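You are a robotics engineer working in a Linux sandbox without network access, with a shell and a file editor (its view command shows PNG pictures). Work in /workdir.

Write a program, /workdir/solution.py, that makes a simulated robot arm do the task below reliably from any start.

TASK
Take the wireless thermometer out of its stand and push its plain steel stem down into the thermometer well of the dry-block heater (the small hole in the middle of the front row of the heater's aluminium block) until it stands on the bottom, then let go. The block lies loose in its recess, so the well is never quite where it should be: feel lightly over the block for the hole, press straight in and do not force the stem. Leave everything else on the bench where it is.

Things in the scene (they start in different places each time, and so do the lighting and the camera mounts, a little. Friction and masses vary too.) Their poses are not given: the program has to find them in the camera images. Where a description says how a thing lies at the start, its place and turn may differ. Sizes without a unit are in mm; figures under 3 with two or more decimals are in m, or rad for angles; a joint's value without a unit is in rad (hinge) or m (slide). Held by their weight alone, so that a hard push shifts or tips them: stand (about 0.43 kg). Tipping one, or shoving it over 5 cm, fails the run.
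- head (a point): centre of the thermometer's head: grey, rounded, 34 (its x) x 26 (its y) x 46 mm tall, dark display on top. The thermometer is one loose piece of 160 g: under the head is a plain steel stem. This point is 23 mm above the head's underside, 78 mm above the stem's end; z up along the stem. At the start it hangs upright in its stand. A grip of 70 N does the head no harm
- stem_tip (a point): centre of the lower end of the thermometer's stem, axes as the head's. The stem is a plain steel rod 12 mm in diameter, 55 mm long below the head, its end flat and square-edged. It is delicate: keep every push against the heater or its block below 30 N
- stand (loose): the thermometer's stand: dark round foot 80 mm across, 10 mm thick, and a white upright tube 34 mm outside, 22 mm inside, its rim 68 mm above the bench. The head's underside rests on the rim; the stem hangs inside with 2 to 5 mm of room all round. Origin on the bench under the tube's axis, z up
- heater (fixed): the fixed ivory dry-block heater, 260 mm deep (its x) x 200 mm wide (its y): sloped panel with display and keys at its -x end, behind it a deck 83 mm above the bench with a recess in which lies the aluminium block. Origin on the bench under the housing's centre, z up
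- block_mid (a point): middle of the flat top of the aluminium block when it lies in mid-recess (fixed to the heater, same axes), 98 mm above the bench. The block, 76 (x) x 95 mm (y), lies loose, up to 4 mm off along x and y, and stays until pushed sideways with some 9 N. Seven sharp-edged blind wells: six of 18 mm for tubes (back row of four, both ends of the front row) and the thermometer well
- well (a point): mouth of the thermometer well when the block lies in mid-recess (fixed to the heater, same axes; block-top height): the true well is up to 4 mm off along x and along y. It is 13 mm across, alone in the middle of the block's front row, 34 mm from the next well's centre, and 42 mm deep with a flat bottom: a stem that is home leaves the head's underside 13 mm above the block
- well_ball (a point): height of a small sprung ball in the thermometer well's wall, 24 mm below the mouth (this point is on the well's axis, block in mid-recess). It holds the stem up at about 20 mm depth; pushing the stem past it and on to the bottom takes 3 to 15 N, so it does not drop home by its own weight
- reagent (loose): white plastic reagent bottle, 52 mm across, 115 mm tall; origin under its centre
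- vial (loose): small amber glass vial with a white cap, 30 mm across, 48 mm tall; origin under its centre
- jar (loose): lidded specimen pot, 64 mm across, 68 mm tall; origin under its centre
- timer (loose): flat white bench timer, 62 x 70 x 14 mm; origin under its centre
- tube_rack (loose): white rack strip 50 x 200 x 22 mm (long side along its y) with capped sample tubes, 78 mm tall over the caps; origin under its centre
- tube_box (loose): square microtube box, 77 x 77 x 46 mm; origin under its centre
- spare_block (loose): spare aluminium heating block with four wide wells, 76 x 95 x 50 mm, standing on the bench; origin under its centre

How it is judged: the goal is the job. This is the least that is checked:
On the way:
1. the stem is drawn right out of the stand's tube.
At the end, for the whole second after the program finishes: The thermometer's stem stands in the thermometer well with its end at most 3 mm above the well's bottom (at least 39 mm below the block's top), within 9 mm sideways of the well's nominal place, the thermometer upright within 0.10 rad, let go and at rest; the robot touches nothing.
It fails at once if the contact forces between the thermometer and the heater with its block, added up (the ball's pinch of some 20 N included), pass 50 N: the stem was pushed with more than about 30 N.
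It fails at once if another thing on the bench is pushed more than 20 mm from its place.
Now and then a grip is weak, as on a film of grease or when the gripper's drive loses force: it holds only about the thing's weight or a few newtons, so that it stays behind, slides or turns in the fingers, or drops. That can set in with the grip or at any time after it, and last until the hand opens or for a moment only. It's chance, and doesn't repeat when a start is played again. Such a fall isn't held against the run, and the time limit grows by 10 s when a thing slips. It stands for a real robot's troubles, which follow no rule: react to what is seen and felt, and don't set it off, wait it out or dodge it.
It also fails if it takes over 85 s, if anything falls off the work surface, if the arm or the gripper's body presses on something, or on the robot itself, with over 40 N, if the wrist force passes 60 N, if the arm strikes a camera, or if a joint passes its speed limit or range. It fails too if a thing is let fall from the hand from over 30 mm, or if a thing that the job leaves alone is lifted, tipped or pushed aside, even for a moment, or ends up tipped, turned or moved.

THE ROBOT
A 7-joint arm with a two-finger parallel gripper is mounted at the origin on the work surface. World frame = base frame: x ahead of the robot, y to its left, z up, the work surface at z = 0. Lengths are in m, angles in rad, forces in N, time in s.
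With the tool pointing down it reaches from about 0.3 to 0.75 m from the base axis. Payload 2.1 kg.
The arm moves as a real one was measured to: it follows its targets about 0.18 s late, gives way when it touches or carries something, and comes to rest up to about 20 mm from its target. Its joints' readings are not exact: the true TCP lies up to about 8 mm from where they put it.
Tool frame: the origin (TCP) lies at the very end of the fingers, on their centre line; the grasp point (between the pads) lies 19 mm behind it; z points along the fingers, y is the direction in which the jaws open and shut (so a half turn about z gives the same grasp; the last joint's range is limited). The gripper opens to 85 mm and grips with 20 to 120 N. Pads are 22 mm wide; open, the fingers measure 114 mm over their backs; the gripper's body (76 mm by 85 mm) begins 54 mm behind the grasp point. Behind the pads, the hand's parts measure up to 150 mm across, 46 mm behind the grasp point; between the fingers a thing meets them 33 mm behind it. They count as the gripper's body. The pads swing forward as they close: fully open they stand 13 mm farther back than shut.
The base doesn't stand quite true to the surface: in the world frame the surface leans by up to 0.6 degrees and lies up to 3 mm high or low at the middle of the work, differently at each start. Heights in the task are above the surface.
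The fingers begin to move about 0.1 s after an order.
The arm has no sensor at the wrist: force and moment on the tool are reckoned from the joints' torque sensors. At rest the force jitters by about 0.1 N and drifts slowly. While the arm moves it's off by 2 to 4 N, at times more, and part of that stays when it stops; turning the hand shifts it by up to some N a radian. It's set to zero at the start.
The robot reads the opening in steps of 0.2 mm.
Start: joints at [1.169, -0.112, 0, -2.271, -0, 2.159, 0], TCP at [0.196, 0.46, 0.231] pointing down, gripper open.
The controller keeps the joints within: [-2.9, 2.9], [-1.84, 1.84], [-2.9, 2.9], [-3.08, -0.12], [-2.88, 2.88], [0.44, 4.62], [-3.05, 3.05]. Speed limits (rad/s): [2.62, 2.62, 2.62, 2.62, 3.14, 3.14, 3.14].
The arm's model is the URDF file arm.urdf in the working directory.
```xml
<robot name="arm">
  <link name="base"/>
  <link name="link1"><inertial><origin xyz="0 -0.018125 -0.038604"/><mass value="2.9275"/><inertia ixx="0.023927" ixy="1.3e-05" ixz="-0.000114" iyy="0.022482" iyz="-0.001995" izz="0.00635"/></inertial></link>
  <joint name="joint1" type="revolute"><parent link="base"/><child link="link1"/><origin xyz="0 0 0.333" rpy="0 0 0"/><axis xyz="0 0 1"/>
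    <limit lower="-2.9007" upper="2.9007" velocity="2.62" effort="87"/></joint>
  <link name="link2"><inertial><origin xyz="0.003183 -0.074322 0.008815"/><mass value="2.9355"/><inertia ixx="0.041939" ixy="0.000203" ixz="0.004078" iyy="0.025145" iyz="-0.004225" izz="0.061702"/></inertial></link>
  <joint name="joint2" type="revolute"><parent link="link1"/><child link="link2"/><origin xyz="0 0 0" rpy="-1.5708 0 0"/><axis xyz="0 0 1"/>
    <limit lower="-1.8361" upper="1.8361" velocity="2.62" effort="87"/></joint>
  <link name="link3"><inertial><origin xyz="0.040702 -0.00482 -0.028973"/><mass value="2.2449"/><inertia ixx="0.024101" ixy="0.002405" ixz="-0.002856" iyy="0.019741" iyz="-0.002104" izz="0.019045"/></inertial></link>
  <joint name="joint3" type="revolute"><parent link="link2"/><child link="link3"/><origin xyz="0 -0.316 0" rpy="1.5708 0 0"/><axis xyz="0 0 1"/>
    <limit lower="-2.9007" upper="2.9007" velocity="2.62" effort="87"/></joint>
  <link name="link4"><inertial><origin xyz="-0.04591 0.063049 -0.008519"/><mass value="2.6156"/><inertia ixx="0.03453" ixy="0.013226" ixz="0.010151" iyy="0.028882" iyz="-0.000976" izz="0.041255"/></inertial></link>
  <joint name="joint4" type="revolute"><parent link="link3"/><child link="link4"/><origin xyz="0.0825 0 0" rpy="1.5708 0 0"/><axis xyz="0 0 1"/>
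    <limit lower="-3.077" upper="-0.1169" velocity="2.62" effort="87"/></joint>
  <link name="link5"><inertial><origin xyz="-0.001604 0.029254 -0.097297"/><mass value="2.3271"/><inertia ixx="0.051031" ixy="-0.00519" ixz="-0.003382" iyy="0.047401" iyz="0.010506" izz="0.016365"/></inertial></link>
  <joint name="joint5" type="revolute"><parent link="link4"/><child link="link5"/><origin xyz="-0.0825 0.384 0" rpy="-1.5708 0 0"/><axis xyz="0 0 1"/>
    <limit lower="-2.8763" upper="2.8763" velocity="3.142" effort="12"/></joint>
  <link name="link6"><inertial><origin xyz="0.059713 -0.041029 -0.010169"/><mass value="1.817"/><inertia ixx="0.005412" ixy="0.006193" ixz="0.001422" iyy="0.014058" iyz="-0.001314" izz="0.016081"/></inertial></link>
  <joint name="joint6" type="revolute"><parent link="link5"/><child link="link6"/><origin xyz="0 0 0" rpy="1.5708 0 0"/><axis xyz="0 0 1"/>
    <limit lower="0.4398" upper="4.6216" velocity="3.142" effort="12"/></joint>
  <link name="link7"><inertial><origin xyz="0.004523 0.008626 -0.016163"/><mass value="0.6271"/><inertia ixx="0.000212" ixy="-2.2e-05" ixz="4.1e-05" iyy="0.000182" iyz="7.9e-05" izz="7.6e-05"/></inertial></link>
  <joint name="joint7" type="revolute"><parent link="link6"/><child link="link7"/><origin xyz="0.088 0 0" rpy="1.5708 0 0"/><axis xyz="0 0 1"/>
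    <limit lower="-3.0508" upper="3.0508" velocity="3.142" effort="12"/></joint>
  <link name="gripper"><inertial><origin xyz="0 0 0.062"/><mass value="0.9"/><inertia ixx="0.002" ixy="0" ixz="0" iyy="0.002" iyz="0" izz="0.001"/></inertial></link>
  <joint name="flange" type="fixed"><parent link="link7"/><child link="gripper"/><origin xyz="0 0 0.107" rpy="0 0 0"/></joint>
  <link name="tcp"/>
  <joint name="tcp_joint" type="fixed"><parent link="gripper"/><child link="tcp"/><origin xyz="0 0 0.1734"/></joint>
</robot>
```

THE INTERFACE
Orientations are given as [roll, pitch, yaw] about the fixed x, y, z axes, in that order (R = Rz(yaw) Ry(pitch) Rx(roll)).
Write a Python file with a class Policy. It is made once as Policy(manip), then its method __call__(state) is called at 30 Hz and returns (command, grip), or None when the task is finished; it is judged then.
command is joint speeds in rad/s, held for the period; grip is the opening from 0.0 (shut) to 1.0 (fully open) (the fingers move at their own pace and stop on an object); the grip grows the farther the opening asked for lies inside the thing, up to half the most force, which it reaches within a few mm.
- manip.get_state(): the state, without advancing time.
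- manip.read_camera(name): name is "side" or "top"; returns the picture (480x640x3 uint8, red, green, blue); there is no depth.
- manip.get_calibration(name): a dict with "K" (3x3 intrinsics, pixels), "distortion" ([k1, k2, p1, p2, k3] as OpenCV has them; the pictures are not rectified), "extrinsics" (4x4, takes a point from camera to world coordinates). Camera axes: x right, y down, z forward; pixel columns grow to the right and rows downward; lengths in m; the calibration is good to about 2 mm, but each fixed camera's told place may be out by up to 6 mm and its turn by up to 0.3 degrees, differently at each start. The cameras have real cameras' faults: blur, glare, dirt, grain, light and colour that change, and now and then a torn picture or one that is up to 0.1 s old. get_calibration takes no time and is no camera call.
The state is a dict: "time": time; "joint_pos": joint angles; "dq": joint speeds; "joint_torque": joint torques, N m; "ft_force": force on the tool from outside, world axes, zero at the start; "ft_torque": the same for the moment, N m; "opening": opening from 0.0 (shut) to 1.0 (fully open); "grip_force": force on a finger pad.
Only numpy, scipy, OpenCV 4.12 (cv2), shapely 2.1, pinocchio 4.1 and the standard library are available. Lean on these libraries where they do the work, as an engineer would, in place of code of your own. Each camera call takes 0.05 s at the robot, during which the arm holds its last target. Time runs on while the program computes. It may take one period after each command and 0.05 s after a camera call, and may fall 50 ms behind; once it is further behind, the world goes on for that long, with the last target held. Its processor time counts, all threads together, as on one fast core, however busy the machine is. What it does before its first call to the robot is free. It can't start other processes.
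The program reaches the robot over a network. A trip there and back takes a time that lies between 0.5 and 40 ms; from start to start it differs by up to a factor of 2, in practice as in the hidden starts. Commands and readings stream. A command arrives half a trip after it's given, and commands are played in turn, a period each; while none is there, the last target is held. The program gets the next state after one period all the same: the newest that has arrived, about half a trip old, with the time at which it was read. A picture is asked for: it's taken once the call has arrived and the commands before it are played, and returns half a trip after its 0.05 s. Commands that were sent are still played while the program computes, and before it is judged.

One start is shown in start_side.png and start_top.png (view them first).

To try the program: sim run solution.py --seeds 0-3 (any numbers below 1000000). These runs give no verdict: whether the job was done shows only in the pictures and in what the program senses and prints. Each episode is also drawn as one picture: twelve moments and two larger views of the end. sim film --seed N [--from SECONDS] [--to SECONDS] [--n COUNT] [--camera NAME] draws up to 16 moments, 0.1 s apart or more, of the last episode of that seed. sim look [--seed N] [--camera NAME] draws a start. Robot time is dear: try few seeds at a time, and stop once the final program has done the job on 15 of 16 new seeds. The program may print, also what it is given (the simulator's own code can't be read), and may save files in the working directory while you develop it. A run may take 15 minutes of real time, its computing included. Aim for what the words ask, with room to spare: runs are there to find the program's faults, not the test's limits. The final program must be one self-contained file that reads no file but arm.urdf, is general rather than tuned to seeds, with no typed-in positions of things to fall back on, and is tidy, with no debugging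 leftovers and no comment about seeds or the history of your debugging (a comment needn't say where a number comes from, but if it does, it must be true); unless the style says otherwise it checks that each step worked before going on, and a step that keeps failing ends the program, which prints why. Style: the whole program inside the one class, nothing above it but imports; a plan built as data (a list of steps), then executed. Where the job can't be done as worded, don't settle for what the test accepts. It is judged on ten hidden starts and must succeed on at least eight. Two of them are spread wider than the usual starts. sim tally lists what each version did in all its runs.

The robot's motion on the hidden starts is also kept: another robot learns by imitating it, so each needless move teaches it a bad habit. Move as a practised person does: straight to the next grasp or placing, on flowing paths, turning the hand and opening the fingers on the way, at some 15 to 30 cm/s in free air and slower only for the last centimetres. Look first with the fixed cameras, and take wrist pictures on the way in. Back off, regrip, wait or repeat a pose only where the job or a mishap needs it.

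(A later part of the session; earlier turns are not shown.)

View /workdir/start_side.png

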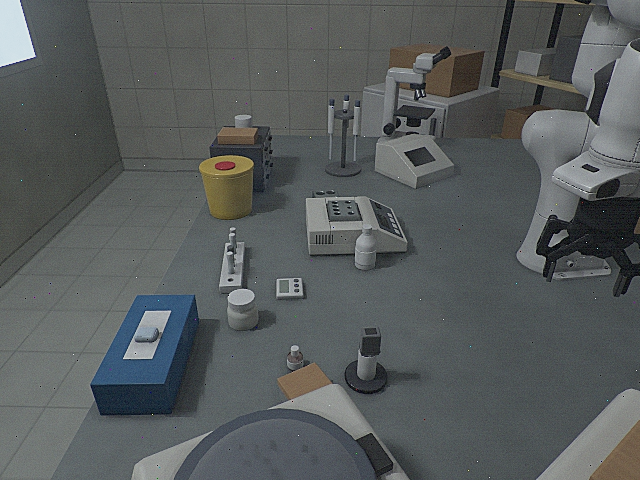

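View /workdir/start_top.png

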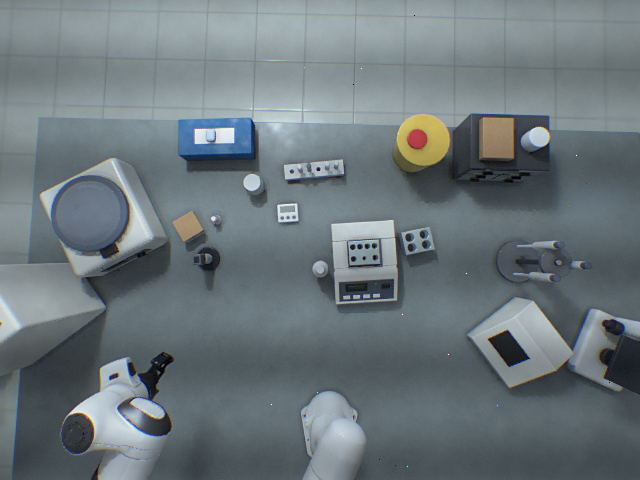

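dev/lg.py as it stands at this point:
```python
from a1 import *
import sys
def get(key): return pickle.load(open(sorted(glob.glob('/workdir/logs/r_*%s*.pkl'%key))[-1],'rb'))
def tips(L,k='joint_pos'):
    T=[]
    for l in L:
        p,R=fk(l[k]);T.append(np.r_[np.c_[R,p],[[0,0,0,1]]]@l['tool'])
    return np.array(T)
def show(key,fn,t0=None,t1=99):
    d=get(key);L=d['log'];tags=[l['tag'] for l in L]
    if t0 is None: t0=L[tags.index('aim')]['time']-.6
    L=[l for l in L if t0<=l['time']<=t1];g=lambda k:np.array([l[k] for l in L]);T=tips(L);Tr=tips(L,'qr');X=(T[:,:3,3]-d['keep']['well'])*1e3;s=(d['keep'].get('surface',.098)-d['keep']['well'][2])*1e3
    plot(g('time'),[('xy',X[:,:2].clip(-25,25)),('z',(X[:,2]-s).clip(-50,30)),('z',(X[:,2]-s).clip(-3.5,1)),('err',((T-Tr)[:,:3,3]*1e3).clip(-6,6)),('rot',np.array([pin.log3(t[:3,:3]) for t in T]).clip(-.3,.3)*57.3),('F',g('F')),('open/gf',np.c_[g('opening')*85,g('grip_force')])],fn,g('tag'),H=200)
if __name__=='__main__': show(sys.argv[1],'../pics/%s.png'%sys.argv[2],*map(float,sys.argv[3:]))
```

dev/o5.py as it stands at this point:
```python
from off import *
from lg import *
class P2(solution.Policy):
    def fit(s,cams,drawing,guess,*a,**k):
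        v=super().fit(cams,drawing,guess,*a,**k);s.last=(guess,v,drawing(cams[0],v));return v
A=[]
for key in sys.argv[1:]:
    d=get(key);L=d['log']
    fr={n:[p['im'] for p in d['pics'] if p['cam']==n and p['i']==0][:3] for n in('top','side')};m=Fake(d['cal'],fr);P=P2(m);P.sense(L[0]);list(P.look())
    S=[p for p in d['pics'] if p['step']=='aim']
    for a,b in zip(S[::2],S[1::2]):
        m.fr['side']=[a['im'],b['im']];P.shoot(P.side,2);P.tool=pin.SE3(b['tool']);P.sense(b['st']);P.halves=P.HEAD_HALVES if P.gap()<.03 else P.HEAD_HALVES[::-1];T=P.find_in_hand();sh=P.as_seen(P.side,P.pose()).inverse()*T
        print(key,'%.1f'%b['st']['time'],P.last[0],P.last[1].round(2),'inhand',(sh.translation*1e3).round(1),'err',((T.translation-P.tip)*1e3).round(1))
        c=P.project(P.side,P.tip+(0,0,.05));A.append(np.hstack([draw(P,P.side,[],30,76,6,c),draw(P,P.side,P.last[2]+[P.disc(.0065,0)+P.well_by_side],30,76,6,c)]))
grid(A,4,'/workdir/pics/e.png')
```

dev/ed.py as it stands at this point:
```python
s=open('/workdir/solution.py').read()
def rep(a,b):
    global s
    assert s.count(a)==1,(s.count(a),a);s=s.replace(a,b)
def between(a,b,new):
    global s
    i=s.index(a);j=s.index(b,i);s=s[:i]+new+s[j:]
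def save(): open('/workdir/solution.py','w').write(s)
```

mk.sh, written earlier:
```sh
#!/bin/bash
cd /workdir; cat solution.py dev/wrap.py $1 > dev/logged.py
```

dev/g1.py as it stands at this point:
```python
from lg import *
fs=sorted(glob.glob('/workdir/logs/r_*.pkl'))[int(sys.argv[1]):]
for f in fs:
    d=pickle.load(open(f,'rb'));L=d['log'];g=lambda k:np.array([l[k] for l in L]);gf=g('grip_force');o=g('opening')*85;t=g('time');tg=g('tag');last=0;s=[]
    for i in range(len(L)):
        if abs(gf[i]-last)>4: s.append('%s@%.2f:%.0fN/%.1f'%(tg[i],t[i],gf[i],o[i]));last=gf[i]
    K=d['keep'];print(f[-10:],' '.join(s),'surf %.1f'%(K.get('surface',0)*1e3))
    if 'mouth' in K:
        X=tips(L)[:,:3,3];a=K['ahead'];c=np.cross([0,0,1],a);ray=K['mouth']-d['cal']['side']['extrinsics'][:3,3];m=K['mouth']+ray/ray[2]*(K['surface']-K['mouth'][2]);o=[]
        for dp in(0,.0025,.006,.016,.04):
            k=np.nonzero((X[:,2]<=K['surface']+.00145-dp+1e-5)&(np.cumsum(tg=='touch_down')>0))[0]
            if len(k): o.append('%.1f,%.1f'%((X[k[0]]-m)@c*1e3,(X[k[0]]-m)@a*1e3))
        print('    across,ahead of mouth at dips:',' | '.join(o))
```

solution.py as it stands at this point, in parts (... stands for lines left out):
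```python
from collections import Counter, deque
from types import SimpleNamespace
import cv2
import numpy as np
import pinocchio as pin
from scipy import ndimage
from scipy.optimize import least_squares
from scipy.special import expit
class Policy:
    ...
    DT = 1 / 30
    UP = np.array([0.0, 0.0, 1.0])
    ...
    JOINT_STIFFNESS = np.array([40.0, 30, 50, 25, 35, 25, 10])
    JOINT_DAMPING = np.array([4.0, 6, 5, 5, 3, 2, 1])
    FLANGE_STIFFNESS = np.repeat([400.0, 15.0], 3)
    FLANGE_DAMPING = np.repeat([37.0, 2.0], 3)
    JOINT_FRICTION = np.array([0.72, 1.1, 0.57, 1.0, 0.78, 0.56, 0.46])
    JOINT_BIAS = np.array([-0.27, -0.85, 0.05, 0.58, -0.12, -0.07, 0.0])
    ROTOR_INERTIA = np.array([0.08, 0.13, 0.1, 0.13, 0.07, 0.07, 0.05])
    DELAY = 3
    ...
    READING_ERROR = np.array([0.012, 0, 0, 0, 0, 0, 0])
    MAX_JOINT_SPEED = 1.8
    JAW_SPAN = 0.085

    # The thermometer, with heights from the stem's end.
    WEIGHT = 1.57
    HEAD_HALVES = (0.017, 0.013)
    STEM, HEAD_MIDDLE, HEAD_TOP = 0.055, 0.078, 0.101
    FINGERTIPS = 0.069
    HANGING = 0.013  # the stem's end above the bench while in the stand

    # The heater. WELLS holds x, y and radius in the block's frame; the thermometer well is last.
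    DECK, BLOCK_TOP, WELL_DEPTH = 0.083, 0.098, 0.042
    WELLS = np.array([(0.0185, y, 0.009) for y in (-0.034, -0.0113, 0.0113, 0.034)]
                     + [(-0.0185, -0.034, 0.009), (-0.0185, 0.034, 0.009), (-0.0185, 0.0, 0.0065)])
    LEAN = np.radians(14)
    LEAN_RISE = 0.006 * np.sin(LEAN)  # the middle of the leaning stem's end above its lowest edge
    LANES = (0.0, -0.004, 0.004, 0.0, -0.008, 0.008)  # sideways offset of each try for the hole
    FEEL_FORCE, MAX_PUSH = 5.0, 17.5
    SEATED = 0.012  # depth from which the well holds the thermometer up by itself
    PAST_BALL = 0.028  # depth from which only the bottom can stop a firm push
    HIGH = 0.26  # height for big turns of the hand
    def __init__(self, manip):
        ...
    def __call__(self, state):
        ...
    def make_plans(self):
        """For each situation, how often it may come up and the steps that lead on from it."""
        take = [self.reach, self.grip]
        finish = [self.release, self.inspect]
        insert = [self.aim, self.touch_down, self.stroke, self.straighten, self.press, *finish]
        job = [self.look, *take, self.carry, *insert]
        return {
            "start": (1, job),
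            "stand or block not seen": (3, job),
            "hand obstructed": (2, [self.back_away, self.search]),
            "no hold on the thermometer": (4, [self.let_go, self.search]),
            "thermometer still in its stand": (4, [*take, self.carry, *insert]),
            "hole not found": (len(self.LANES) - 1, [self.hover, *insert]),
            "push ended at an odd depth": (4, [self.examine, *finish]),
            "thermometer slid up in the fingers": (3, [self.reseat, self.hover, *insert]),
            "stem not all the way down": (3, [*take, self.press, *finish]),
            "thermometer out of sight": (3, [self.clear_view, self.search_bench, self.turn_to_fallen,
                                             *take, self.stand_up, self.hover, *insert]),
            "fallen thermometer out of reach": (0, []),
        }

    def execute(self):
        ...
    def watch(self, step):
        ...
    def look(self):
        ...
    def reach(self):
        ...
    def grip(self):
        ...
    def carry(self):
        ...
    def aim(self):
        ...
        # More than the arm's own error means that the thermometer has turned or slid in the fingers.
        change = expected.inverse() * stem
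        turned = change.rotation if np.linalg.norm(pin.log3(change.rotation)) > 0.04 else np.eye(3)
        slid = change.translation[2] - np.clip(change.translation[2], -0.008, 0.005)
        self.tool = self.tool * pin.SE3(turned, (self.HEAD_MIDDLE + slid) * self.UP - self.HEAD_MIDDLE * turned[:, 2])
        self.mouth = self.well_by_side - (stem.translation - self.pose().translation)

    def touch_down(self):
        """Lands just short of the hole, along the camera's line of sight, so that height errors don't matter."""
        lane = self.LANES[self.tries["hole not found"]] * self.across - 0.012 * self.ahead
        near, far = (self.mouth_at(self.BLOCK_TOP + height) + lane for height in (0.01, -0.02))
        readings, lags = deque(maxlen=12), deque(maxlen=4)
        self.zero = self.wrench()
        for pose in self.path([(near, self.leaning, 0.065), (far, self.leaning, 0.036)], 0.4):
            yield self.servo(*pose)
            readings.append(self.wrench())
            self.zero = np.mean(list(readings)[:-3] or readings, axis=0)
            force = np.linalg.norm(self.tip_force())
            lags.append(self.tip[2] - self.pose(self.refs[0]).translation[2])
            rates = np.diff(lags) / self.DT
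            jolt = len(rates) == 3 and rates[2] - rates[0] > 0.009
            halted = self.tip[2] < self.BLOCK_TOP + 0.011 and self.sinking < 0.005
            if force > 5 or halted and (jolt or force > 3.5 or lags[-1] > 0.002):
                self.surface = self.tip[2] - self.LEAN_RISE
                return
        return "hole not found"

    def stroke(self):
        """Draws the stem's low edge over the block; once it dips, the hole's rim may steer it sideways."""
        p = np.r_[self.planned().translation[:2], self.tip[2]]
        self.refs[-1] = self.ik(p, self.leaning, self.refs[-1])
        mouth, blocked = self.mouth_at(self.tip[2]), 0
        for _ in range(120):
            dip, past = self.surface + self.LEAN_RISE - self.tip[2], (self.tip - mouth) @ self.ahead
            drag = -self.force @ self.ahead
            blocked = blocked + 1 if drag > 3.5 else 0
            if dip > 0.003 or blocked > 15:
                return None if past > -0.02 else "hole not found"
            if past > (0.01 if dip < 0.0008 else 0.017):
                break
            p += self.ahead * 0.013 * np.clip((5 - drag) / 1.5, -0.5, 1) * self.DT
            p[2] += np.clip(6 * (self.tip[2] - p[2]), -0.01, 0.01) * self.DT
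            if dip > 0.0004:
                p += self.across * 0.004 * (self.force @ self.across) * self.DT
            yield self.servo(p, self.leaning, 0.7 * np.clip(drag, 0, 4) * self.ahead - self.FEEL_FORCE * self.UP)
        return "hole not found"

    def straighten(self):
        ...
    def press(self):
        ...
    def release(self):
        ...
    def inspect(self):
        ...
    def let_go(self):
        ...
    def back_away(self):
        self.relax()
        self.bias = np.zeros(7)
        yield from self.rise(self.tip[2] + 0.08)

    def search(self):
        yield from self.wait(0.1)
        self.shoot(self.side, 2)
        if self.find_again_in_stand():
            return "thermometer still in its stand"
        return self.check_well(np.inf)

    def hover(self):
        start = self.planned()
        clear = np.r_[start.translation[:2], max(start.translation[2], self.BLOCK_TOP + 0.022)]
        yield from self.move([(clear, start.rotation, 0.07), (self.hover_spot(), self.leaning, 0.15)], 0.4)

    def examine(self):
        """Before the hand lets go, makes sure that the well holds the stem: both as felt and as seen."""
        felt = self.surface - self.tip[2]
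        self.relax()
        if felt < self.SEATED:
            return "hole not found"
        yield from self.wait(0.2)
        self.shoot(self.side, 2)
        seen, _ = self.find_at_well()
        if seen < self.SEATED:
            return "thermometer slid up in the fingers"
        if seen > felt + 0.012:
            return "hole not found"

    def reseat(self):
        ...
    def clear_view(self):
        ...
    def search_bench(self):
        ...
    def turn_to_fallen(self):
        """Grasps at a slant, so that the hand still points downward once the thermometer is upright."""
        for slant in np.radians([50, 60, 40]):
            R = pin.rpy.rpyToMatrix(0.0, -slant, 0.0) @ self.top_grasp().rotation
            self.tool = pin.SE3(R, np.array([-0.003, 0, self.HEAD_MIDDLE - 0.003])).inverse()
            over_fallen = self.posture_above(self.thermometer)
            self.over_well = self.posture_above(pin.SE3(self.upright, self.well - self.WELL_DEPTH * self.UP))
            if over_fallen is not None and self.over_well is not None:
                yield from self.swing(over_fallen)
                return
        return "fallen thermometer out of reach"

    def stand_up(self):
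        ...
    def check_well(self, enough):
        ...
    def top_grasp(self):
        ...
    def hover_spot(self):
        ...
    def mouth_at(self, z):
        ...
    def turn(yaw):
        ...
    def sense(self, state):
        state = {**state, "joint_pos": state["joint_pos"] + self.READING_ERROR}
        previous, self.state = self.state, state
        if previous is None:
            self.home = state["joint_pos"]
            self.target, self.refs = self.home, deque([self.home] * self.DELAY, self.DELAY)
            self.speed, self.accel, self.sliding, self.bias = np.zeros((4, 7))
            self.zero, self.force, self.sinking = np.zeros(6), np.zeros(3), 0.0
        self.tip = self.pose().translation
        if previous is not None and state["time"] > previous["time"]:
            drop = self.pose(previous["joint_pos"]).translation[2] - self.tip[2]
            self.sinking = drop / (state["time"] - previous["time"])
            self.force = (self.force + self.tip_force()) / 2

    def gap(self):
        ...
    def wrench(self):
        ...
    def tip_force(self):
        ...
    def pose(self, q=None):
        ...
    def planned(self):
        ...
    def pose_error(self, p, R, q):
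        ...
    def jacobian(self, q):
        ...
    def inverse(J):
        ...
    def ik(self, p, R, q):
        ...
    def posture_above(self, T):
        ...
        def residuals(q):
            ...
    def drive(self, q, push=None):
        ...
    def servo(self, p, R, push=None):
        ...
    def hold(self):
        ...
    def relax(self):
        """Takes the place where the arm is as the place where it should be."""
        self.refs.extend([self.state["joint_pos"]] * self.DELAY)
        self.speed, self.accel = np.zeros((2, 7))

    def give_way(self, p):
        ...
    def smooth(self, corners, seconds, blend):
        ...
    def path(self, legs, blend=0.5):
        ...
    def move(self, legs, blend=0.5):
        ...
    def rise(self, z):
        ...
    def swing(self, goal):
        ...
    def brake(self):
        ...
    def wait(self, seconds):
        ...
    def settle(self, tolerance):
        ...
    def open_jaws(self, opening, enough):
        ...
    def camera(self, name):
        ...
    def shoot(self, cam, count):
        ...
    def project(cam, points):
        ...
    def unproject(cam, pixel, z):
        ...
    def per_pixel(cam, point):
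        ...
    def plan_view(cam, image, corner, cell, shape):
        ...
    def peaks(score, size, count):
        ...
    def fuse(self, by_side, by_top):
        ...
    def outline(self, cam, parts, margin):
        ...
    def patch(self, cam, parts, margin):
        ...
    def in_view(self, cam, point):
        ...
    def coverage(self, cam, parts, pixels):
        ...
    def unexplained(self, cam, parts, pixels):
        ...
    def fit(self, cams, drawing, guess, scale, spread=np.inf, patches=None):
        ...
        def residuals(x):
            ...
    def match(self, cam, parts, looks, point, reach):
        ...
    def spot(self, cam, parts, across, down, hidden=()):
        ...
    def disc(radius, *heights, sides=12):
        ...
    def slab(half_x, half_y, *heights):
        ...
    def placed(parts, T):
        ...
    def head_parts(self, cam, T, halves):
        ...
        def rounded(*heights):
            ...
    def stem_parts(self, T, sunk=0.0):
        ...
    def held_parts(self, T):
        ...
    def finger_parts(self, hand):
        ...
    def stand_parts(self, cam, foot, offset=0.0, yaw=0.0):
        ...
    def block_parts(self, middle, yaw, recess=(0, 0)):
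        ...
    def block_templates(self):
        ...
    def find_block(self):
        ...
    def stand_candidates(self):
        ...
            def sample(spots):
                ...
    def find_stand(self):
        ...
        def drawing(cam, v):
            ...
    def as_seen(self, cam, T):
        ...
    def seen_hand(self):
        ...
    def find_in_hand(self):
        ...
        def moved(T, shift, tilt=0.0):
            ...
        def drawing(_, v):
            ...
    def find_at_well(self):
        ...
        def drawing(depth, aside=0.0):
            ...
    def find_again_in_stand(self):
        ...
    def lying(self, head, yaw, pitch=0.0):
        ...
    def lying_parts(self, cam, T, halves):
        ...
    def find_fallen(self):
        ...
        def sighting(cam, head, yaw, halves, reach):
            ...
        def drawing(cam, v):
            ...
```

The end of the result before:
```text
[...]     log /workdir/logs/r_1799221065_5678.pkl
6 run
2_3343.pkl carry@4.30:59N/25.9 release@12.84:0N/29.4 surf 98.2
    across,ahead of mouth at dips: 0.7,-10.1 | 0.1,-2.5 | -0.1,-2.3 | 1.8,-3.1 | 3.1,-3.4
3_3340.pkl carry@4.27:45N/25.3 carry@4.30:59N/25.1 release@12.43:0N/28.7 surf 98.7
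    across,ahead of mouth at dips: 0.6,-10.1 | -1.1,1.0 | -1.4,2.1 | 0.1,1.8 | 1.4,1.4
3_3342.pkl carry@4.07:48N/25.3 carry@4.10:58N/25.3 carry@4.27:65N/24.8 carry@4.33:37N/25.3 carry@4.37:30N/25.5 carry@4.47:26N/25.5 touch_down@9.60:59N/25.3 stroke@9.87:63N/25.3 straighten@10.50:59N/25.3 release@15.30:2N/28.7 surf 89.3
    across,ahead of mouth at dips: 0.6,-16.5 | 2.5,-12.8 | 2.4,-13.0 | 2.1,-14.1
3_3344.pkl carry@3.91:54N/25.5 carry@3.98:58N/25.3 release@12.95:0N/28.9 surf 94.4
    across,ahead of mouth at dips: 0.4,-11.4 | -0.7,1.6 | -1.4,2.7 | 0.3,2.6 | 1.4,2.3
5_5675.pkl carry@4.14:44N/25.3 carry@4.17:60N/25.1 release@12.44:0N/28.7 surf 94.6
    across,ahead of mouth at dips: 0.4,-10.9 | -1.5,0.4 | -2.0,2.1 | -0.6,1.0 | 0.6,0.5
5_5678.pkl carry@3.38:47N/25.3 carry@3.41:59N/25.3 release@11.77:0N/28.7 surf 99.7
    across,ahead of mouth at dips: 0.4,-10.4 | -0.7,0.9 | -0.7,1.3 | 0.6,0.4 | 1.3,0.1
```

```bash
cd /workdir/dev; python3 lg.py 3_3342 a 3.4; python3 lg.py 2_3343 b 3.4; OMP_NUM_THREADS=1 python3 o5.py 3_3342 2_3343 3_3340 3_3344 5_5675 5_5678; cd ..; sim film --seed 11 --from 3.8 --to 11 --n 16
```

View /workdir/pics/a.png

View /workdir/pics/e.png

```text
3_3342 7.4 [ 0.  0. -2.  1.  0.] [ 0.14  0.97 -1.8   1.3   0.01] inhand [ 3.9  1.7 -3.5] err [ 9.6  1.4 -3. ]
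2_3343 7.1 [ 0.      0.     -1.      1.     -0.0698] [-0.25 -1.69 -1.2   0.82 -0.04] inhand [ 3.3  0.5 -1.9] err [ 5.9 -2.2 -2.3]
3_3340 7.0 [ 0.  0.  0. -1.  0.] [ 0.5   0.25  0.15 -0.49 -0.02] inhand [ 3.5 -0.3  1.2] err [ 4.  -3.9  0.5]
3_3344 7.0 [ 0.  0. -1.  0.  0.] [ 0.13  1.   -0.28  0.43 -0.  ] inhand [ 0.8  0.4 -1.1] err [ 0.2  2.  -0.8]
5_5675 6.7 [ 0.  0. -2.  1.  0.] [-0.11 -0.07 -1.82  0.9   0.  ] inhand [-0.8  0.6 -2.1] err [-2.3  1.2 -1.9]
5_5678 6.5 [ 0.  0. -3. -2.  0.] [-0.54 -0.11 -2.42 -2.5  -0.01] inhand [ 6.6 -0.9  5.7] err [ 8.4 -6.   4.7]
picture: /workdir/pics/part_1_11.png
```

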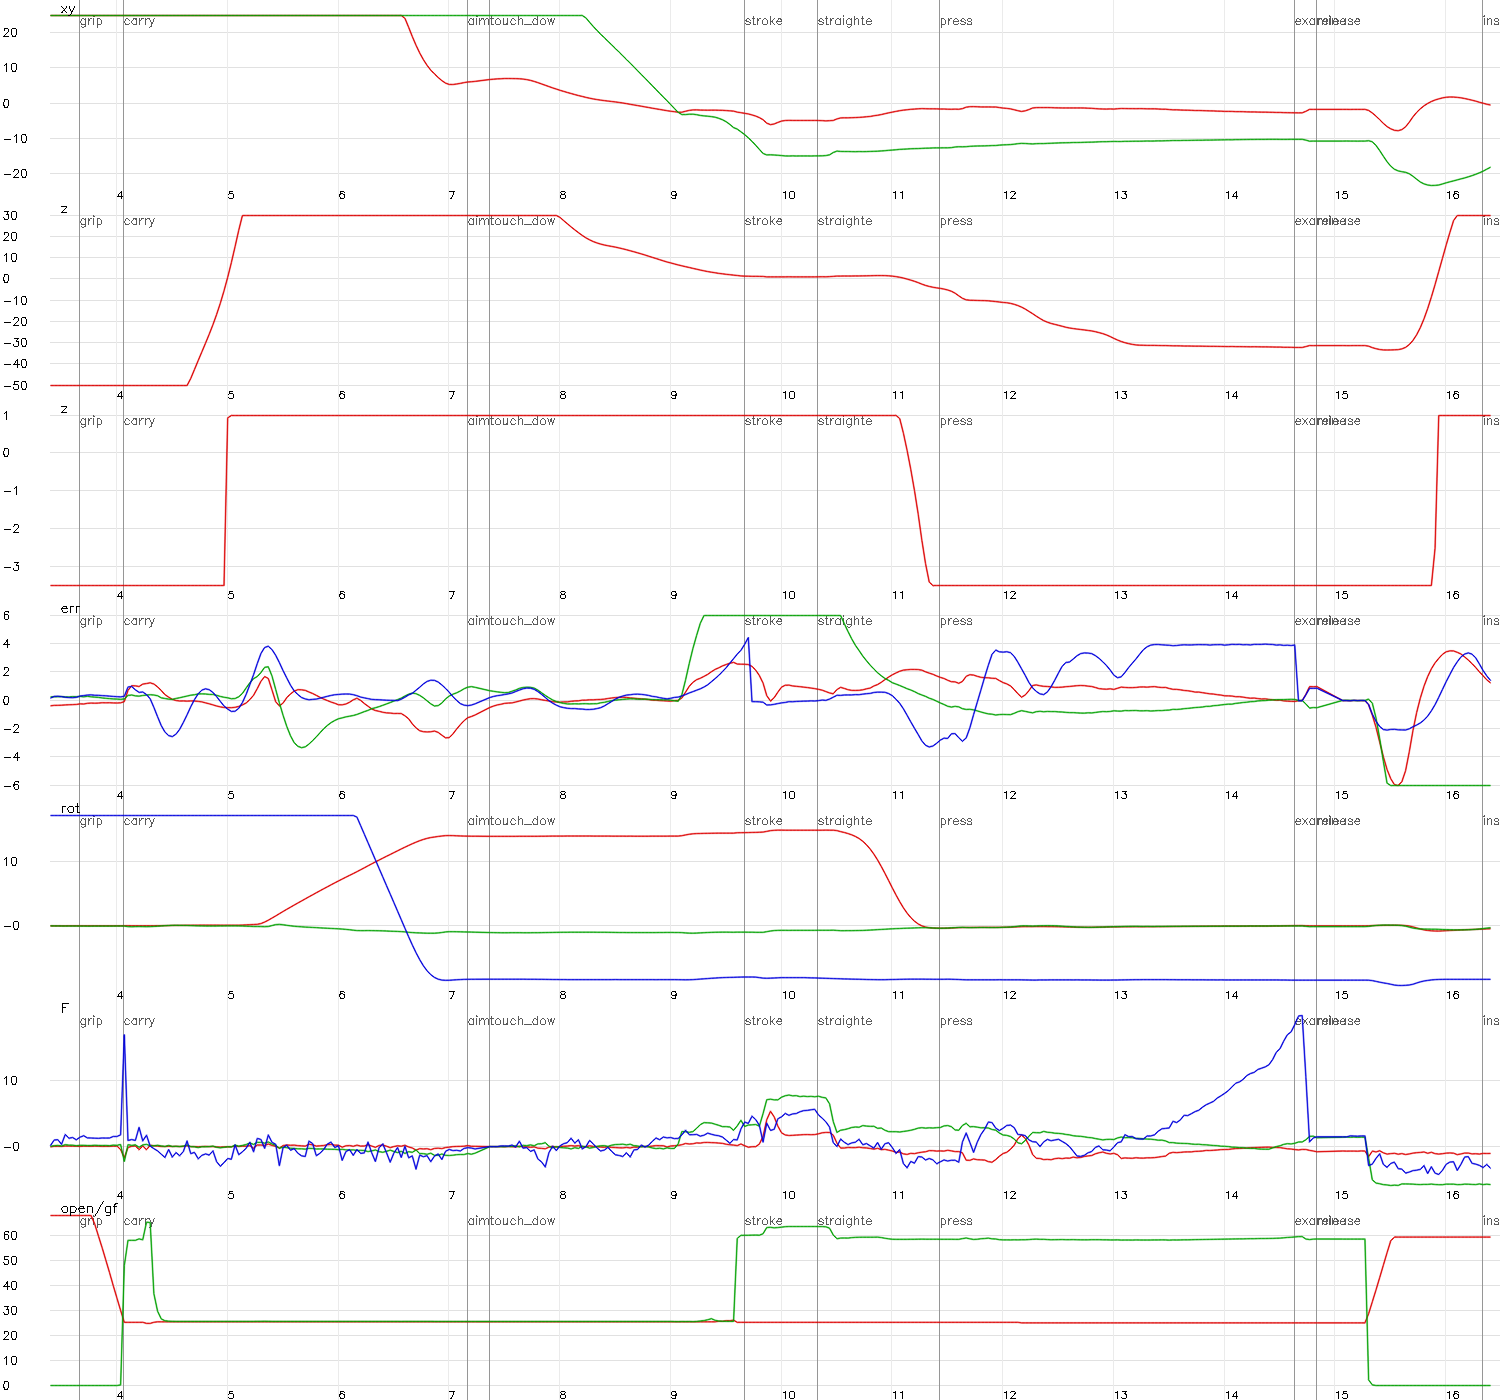

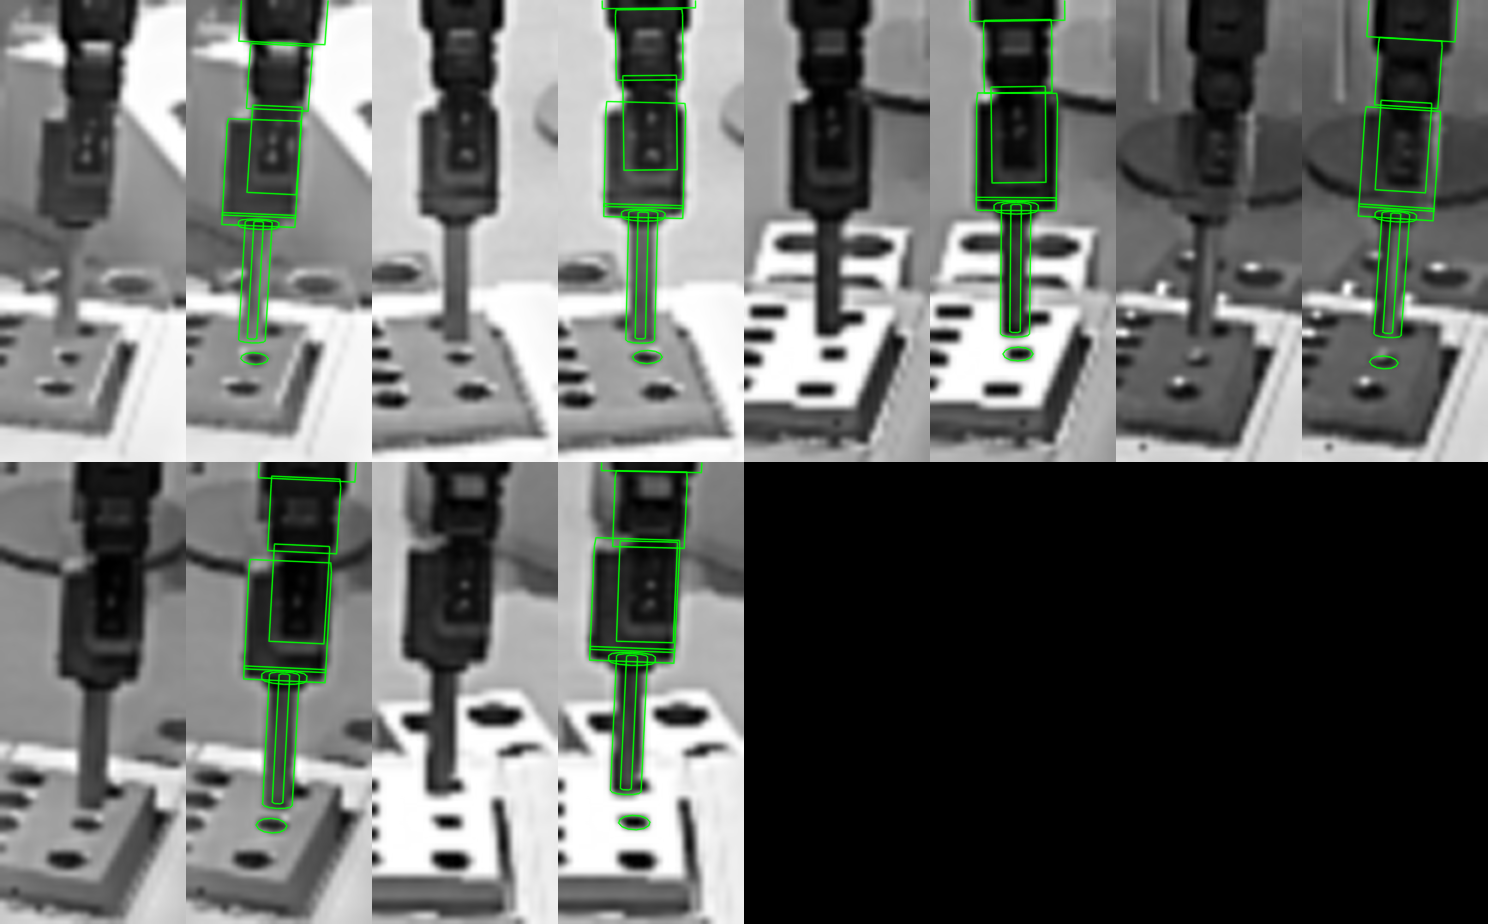

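```bash
cd /workdir/dev; python3 - <<'E'
from ed import *
between("    def touch_down","    def stroke",'''    def touch_down(self):
        """Lands just short of the hole, along the camera's line of sight, so that height errors don't matter.

        A light landing shows better in the joint readings than in the force: the stem abruptly falls behind.
        """
        lane = self.LANES[self.tries["hole not found"]] * self.across - 0.014 * self.ahead
        near, far = (self.mouth_at(self.BLOCK_TOP + height) + lane for height in (0.01, -0.02))
        readings, lags = deque(maxlen=24), deque(maxlen=4)
        for pose in self.path([(near, self.leaning, 0.065), (far, self.leaning, 0.036)], 0.4):
            yield self.servo(*pose)
            readings.append(self.wrench())
            self.zero = np.mean(list(readings)[:-3] or readings, axis=0)
            force = np.linalg.norm(self.tip_force())
            lags.append(self.tip - self.pose(self.refs[0]).translation)
            jolt = (lags[3] - lags[2] - lags[1] + lags[0]) / self.DT if len(lags) == 4 else np.zeros(3)
            low = self.tip[2] < self.BLOCK_TOP + 0.011
            if low and (jolt @ self.ahead < -0.022 or lags[-1] @ self.ahead < -0.004):
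                self.surface = self.tip[2] + 0.0025  # it has glided straight in, up to the well's far wall
                return
            if force > 5 or low and self.sinking < 0.005 and (jolt[2] > 0.009 or force > 3.5 or lags[-1][2] > 0.002):
                self.surface = self.tip[2] - self.LEAN_RISE
                return
        return "hole not found"

''')
rep('''        """Takes the place where the arm is as the place where it should be."""''','''        """Takes the place where the arm is as the place where it should be, and stops straining."""''')
rep("        self.speed, self.accel = np.zeros((2, 7))\n","        self.speed, self.accel, self.sliding, self.bias = np.zeros((4, 7))\n")
rep("        self.bias = np.zeros(7)\n","")
rep('''    def hover(self):
''','''    def hover(self):
        self.relax()
''')
between("            self.home = state","        self.tip = self.pose()",'''            self.home = self.target = state["joint_pos"]
            self.refs = deque(maxlen=self.DELAY)
            self.relax()
            self.zero, self.force, self.sinking = np.zeros(6), np.zeros(3), 0.0
''')
save()
E
cat > t4.py <<'E'
from lg import *
for f in sorted(glob.glob('/workdir/logs/r_*.pkl'))[-int(sys.argv[1]):]:
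    d=pickle.load(open(f,'rb'));L=d['log'];tg=np.array([l['tag'] for l in L]);X=tips(L)[:,:3,3]*1e3;lag=X-tips(L,'qr')[:,:3,3]*1e3;a=d['keep']['ahead']
    r=np.vstack([[0,0,0],np.diff(lag,axis=0)*30]);j=r-np.roll(r,2,0)
    for e in np.nonzero((tg[:-1]=='touch_down')&(tg[1:]!='touch_down'))[0]+1:
        b=e-1
        while tg[b]=='touch_down': b-=1
        k=np.arange(b+5,e+1);k=k[X[k,2]<109]
        if len(k)>2: print(f[-10:],'fwd jolt min before end %.1f, at end'%(j[k[:-2]]@a).min(),(j[k[-2:]]@a).round(1),'fwd lag min %.1f'%(lag[k]@a).min(),'z jolt end %.1f'%j[e,2])
E
python3 t4.py 12
cd /workdir; for h in 063 075; do cat > dev/x2.py <<E
Policy.FINGERTIPS = 0.$h
def carry(s):
    yield from s.rise(0.08)
    print('grip', round(s.state['grip_force']), round(s.gap()*1e3,1))
    return "fallen thermometer out of reach"
Policy.carry = carry
E
dev/mk.sh dev/x2.py; echo $h; sim run dev/logged.py --seeds 8,11 | grep 'seed.*ran\|grip \|log'; done; cd dev; python3 g1.py -4
```

```text
_19861.pkl fwd jolt min before end -2.2, at end [ -6.5 -12.5] fwd lag min -0.9 z jolt end 16.7
_19864.pkl fwd jolt min before end -3.5, at end [-0.9  2.4] fwd lag min -0.2 z jolt end 4.0
_19864.pkl fwd jolt min before end -4.9, at end [ -3.7 -10.5] fwd lag min -0.9 z jolt end 22.5
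_19865.pkl fwd jolt min before end -2.6, at end [-1.3 -0.6] fwd lag min -0.4 z jolt end 19.2
_19867.pkl fwd jolt min before end -13.3, at end [-2.2 -2.1] fwd lag min -1.6 z jolt end 1.0
_19867.pkl fwd jolt min before end -5.9, at end [4.3 5.4] fwd lag min -1.2 z jolt end 5.8
_19867.pkl fwd jolt min before end -1.7, at end [-2.  -0.4] fwd lag min -0.2 z jolt end 10.8
_22138.pkl fwd jolt min before end -2.2, at end [ -5.9 -11.9] fwd lag min -0.5 z jolt end 12.8
_22138.pkl fwd jolt min before end -3.8, at end [ -2.  -11.1] fwd lag min -1.7 z jolt end 18.0
_22138.pkl fwd jolt min before end -0.9, at end [6.4 9.1] fwd lag min -1.4 z jolt end 4.7
_22674.pkl fwd jolt min before end -2.9, at end [-2.  -4.6] fwd lag min -0.5 z jolt end 13.8
2_3343.pkl fwd jolt min before end -1.6, at end [-1.3 -2. ] fwd lag min -0.3 z jolt end 13.9
3_3340.pkl fwd jolt min before end -1.6, at end [ -1.3 -12.6] fwd lag min -0.6 z jolt end 16.4
3_3342.pkl fwd jolt min before end -33.5, at end [-3.3  9.7] fwd lag min -13.0 z jolt end 2.8
3_3344.pkl fwd jolt min before end -1.9, at end [-1.1 -8.2] fwd lag min -0.3 z jolt end 11.5
5_5675.pkl fwd jolt min before end -1.1, at end [ -7.6 -13.5] fwd lag min -0.7 z jolt end 25.0
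5_5678.pkl fwd jolt min before end -0.9, at end [ -3.2 -13.5] fwd lag min -0.6 z jolt end 14.8
063
seed 8: ran (6.62 s, 0.82 s of it while the program computed)
    grip 59 25.3
    log /workdir/logs/r_1799221191_11578.pkl
seed 11: ran (6.32 s, 0.51 s of it while the program computed)
    grip 59 25.3
    log /workdir/logs/r_1799221190_11579.pkl
075
seed 8: ran (6.29 s, 0.48 s of it while the program computed)
    grip 59 24.8
    log /workdir/logs/r_1799221206_13264.pkl
seed 11: ran (6.33 s, 0.53 s of it while the program computed)
    grip 59 24.8
    log /workdir/logs/r_1799221206_13265.pkl
_11579.pkl carry@4.02:48N/25.3 carry@4.05:59N/25.3 surf 97.9
_11578.pkl carry@4.32:51N/25.3 carry@4.35:59N/25.3 surf 98.8
_13264.pkl carry@3.98:37N/25.3 carry@4.02:59N/24.8 surf 98.8
_13265.pkl carry@4.03:42N/25.3 carry@4.07:59N/24.8 surf 97.9
```

```bash
cd /workdir/dev; python3 - <<'E'
from ed import *
rep("FINGERTIPS = 0.069","FINGERTIPS = 0.065")
rep("        if felt < self.SEATED:\n","        if felt < 0.008:\n")
save()
E
cd ..; dev/mk.sh; sim run dev/logged.py --seeds 2,3,8,11 | cut -c1-150 | grep -v 'drawn\|printed'; cd dev; python3 g1.py -4; python3 lg.py $(basename $(ls -t ../logs/r_* | head -1) .pkl | cut -c3-) a 0
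```

View /workdir/pics/a.png

```text
seed 2: ran (16.75 s, 1.71 s of it while the program computed)
  peaks (forces smoothed over 0.04 s; joint_speed as a share of its limit): {'wrist_N': 7.12, 'joint_speed': 0.24}
    The thermometer stands in its well.
    log /workdir/logs/r_1799221231_14541.pkl
seed 3: ran (16.72 s, 1.27 s of it while the program computed)
  peaks (forces smoothed over 0.04 s; joint_speed as a share of its limit): {'wrist_N': 7.78, 'joint_speed': 0.28}
    The thermometer stands in its well.
    log /workdir/logs/r_1799221231_14540.pkl
seed 8: ran (15.47 s, 0.9 s of it while the program computed)
  peaks (forces smoothed over 0.04 s; joint_speed as a share of its limit): {'wrist_N': 8.37, 'joint_speed': 0.34}
    The thermometer stands in its well.
    log /workdir/logs/r_1799221230_14544.pkl
seed 11: ran (15.56 s, 0.85 s of it while the program computed)
  peaks (forces smoothed over 0.04 s; joint_speed as a share of its limit): {'wrist_N': 7.18, 'joint_speed': 0.27}
    The thermometer stands in its well.
    log /workdir/logs/r_1799221231_14545.pkl
4 run
_14544.pkl carry@4.06:49N/25.3 carry@4.09:59N/25.3 release@12.77:0N/28.7 surf 98.3
    across,ahead of mouth at dips: 0.4,-12.5 | 0.3,0.9 | 0.4,1.8 | 1.7,0.8 | 2.7,0.0
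_14540.pkl carry@4.56:47N/25.3 carry@4.59:59N/25.3 release@14.01:0N/28.7 surf 95.1
    across,ahead of mouth at dips: -0.0,-13.5 | -1.9,-1.8 | -2.3,-0.2 | -0.2,-1.2 | 1.2,-1.7
_14541.pkl carry@5.08:50N/25.3 carry@5.12:59N/25.3 release@14.05:0N/28.7 surf 93.0
    across,ahead of mouth at dips: 0.2,-14.1 | 0.8,-2.9 | 0.3,-2.1 | 2.5,-2.3 | 3.8,-2.4
_14545.pkl carry@3.94:46N/25.3 carry@3.98:59N/25.3 release@12.84:0N/28.7 surf 96.6
    across,ahead of mouth at dips: 0.5,-12.3 | -1.3,-6.6 | -1.4,-6.2 | 0.8,-7.9 | 2.1,-8.5
```

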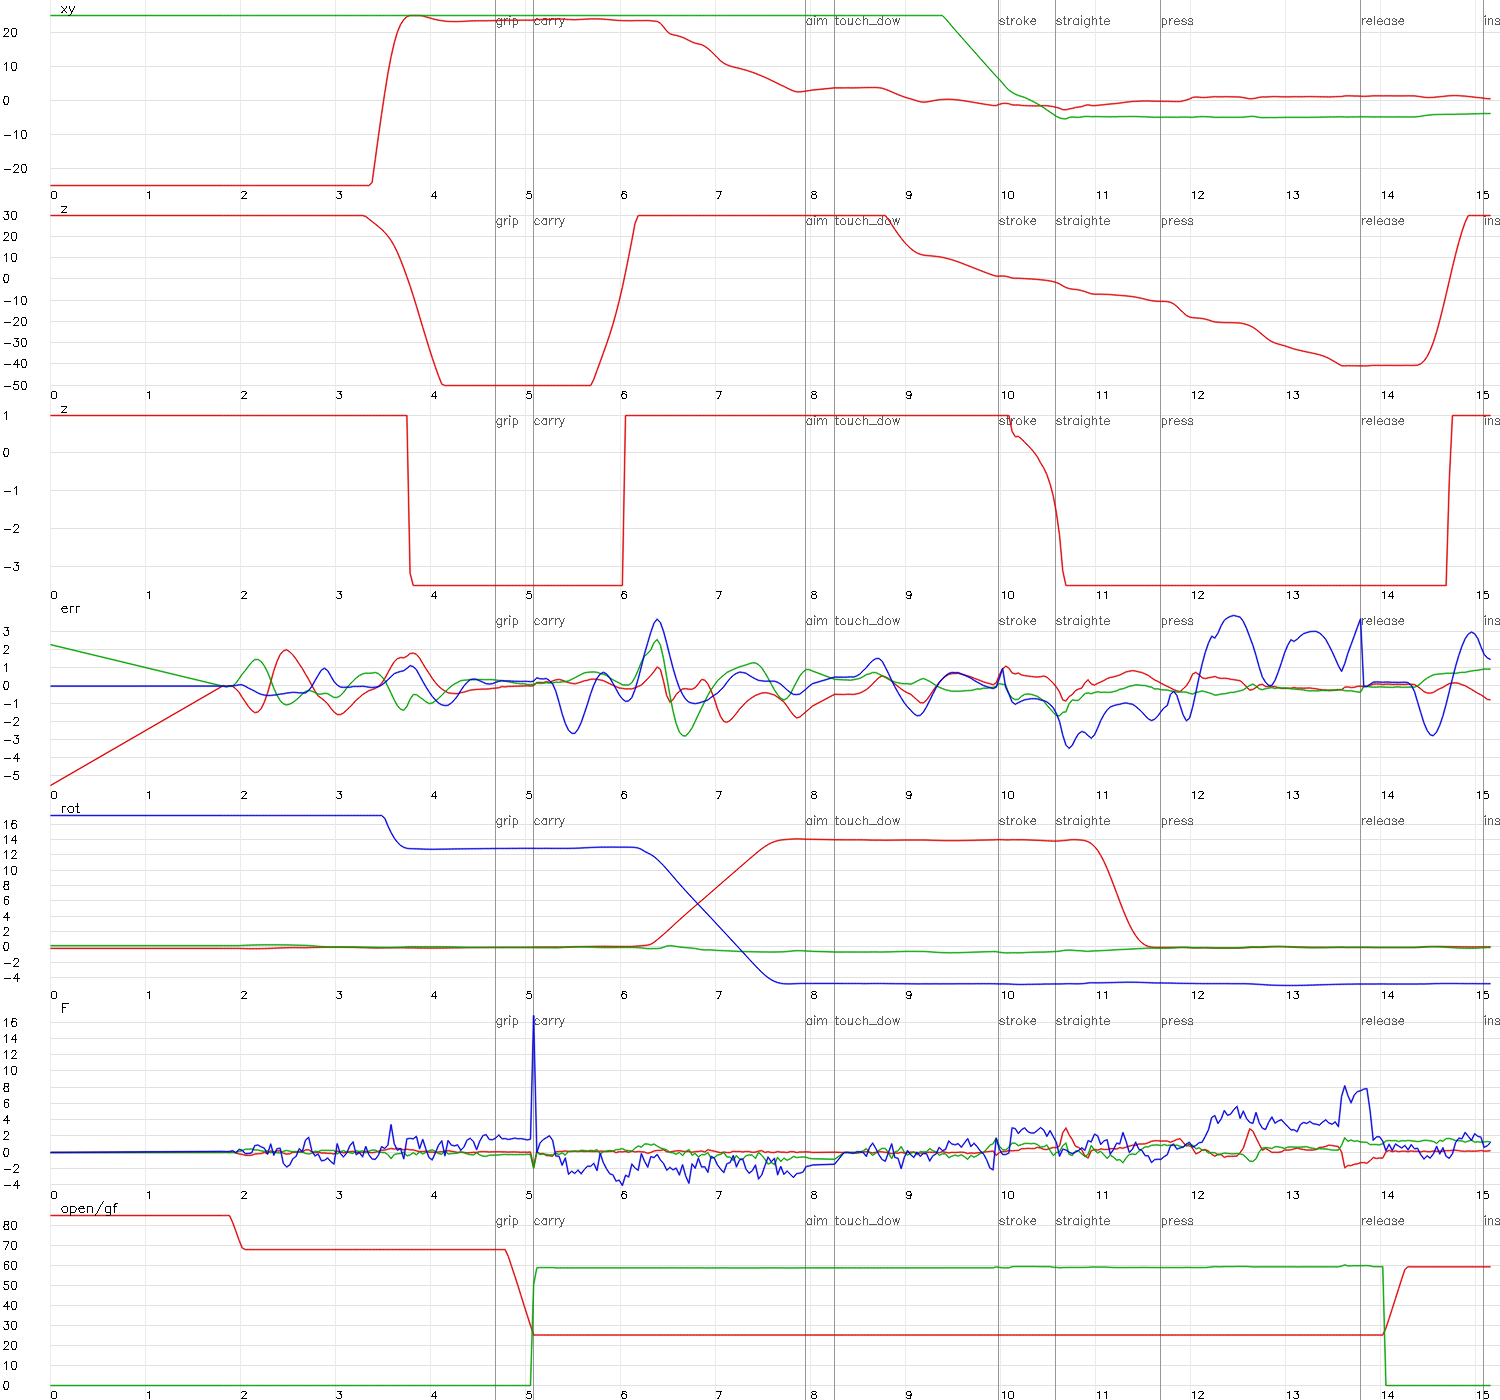

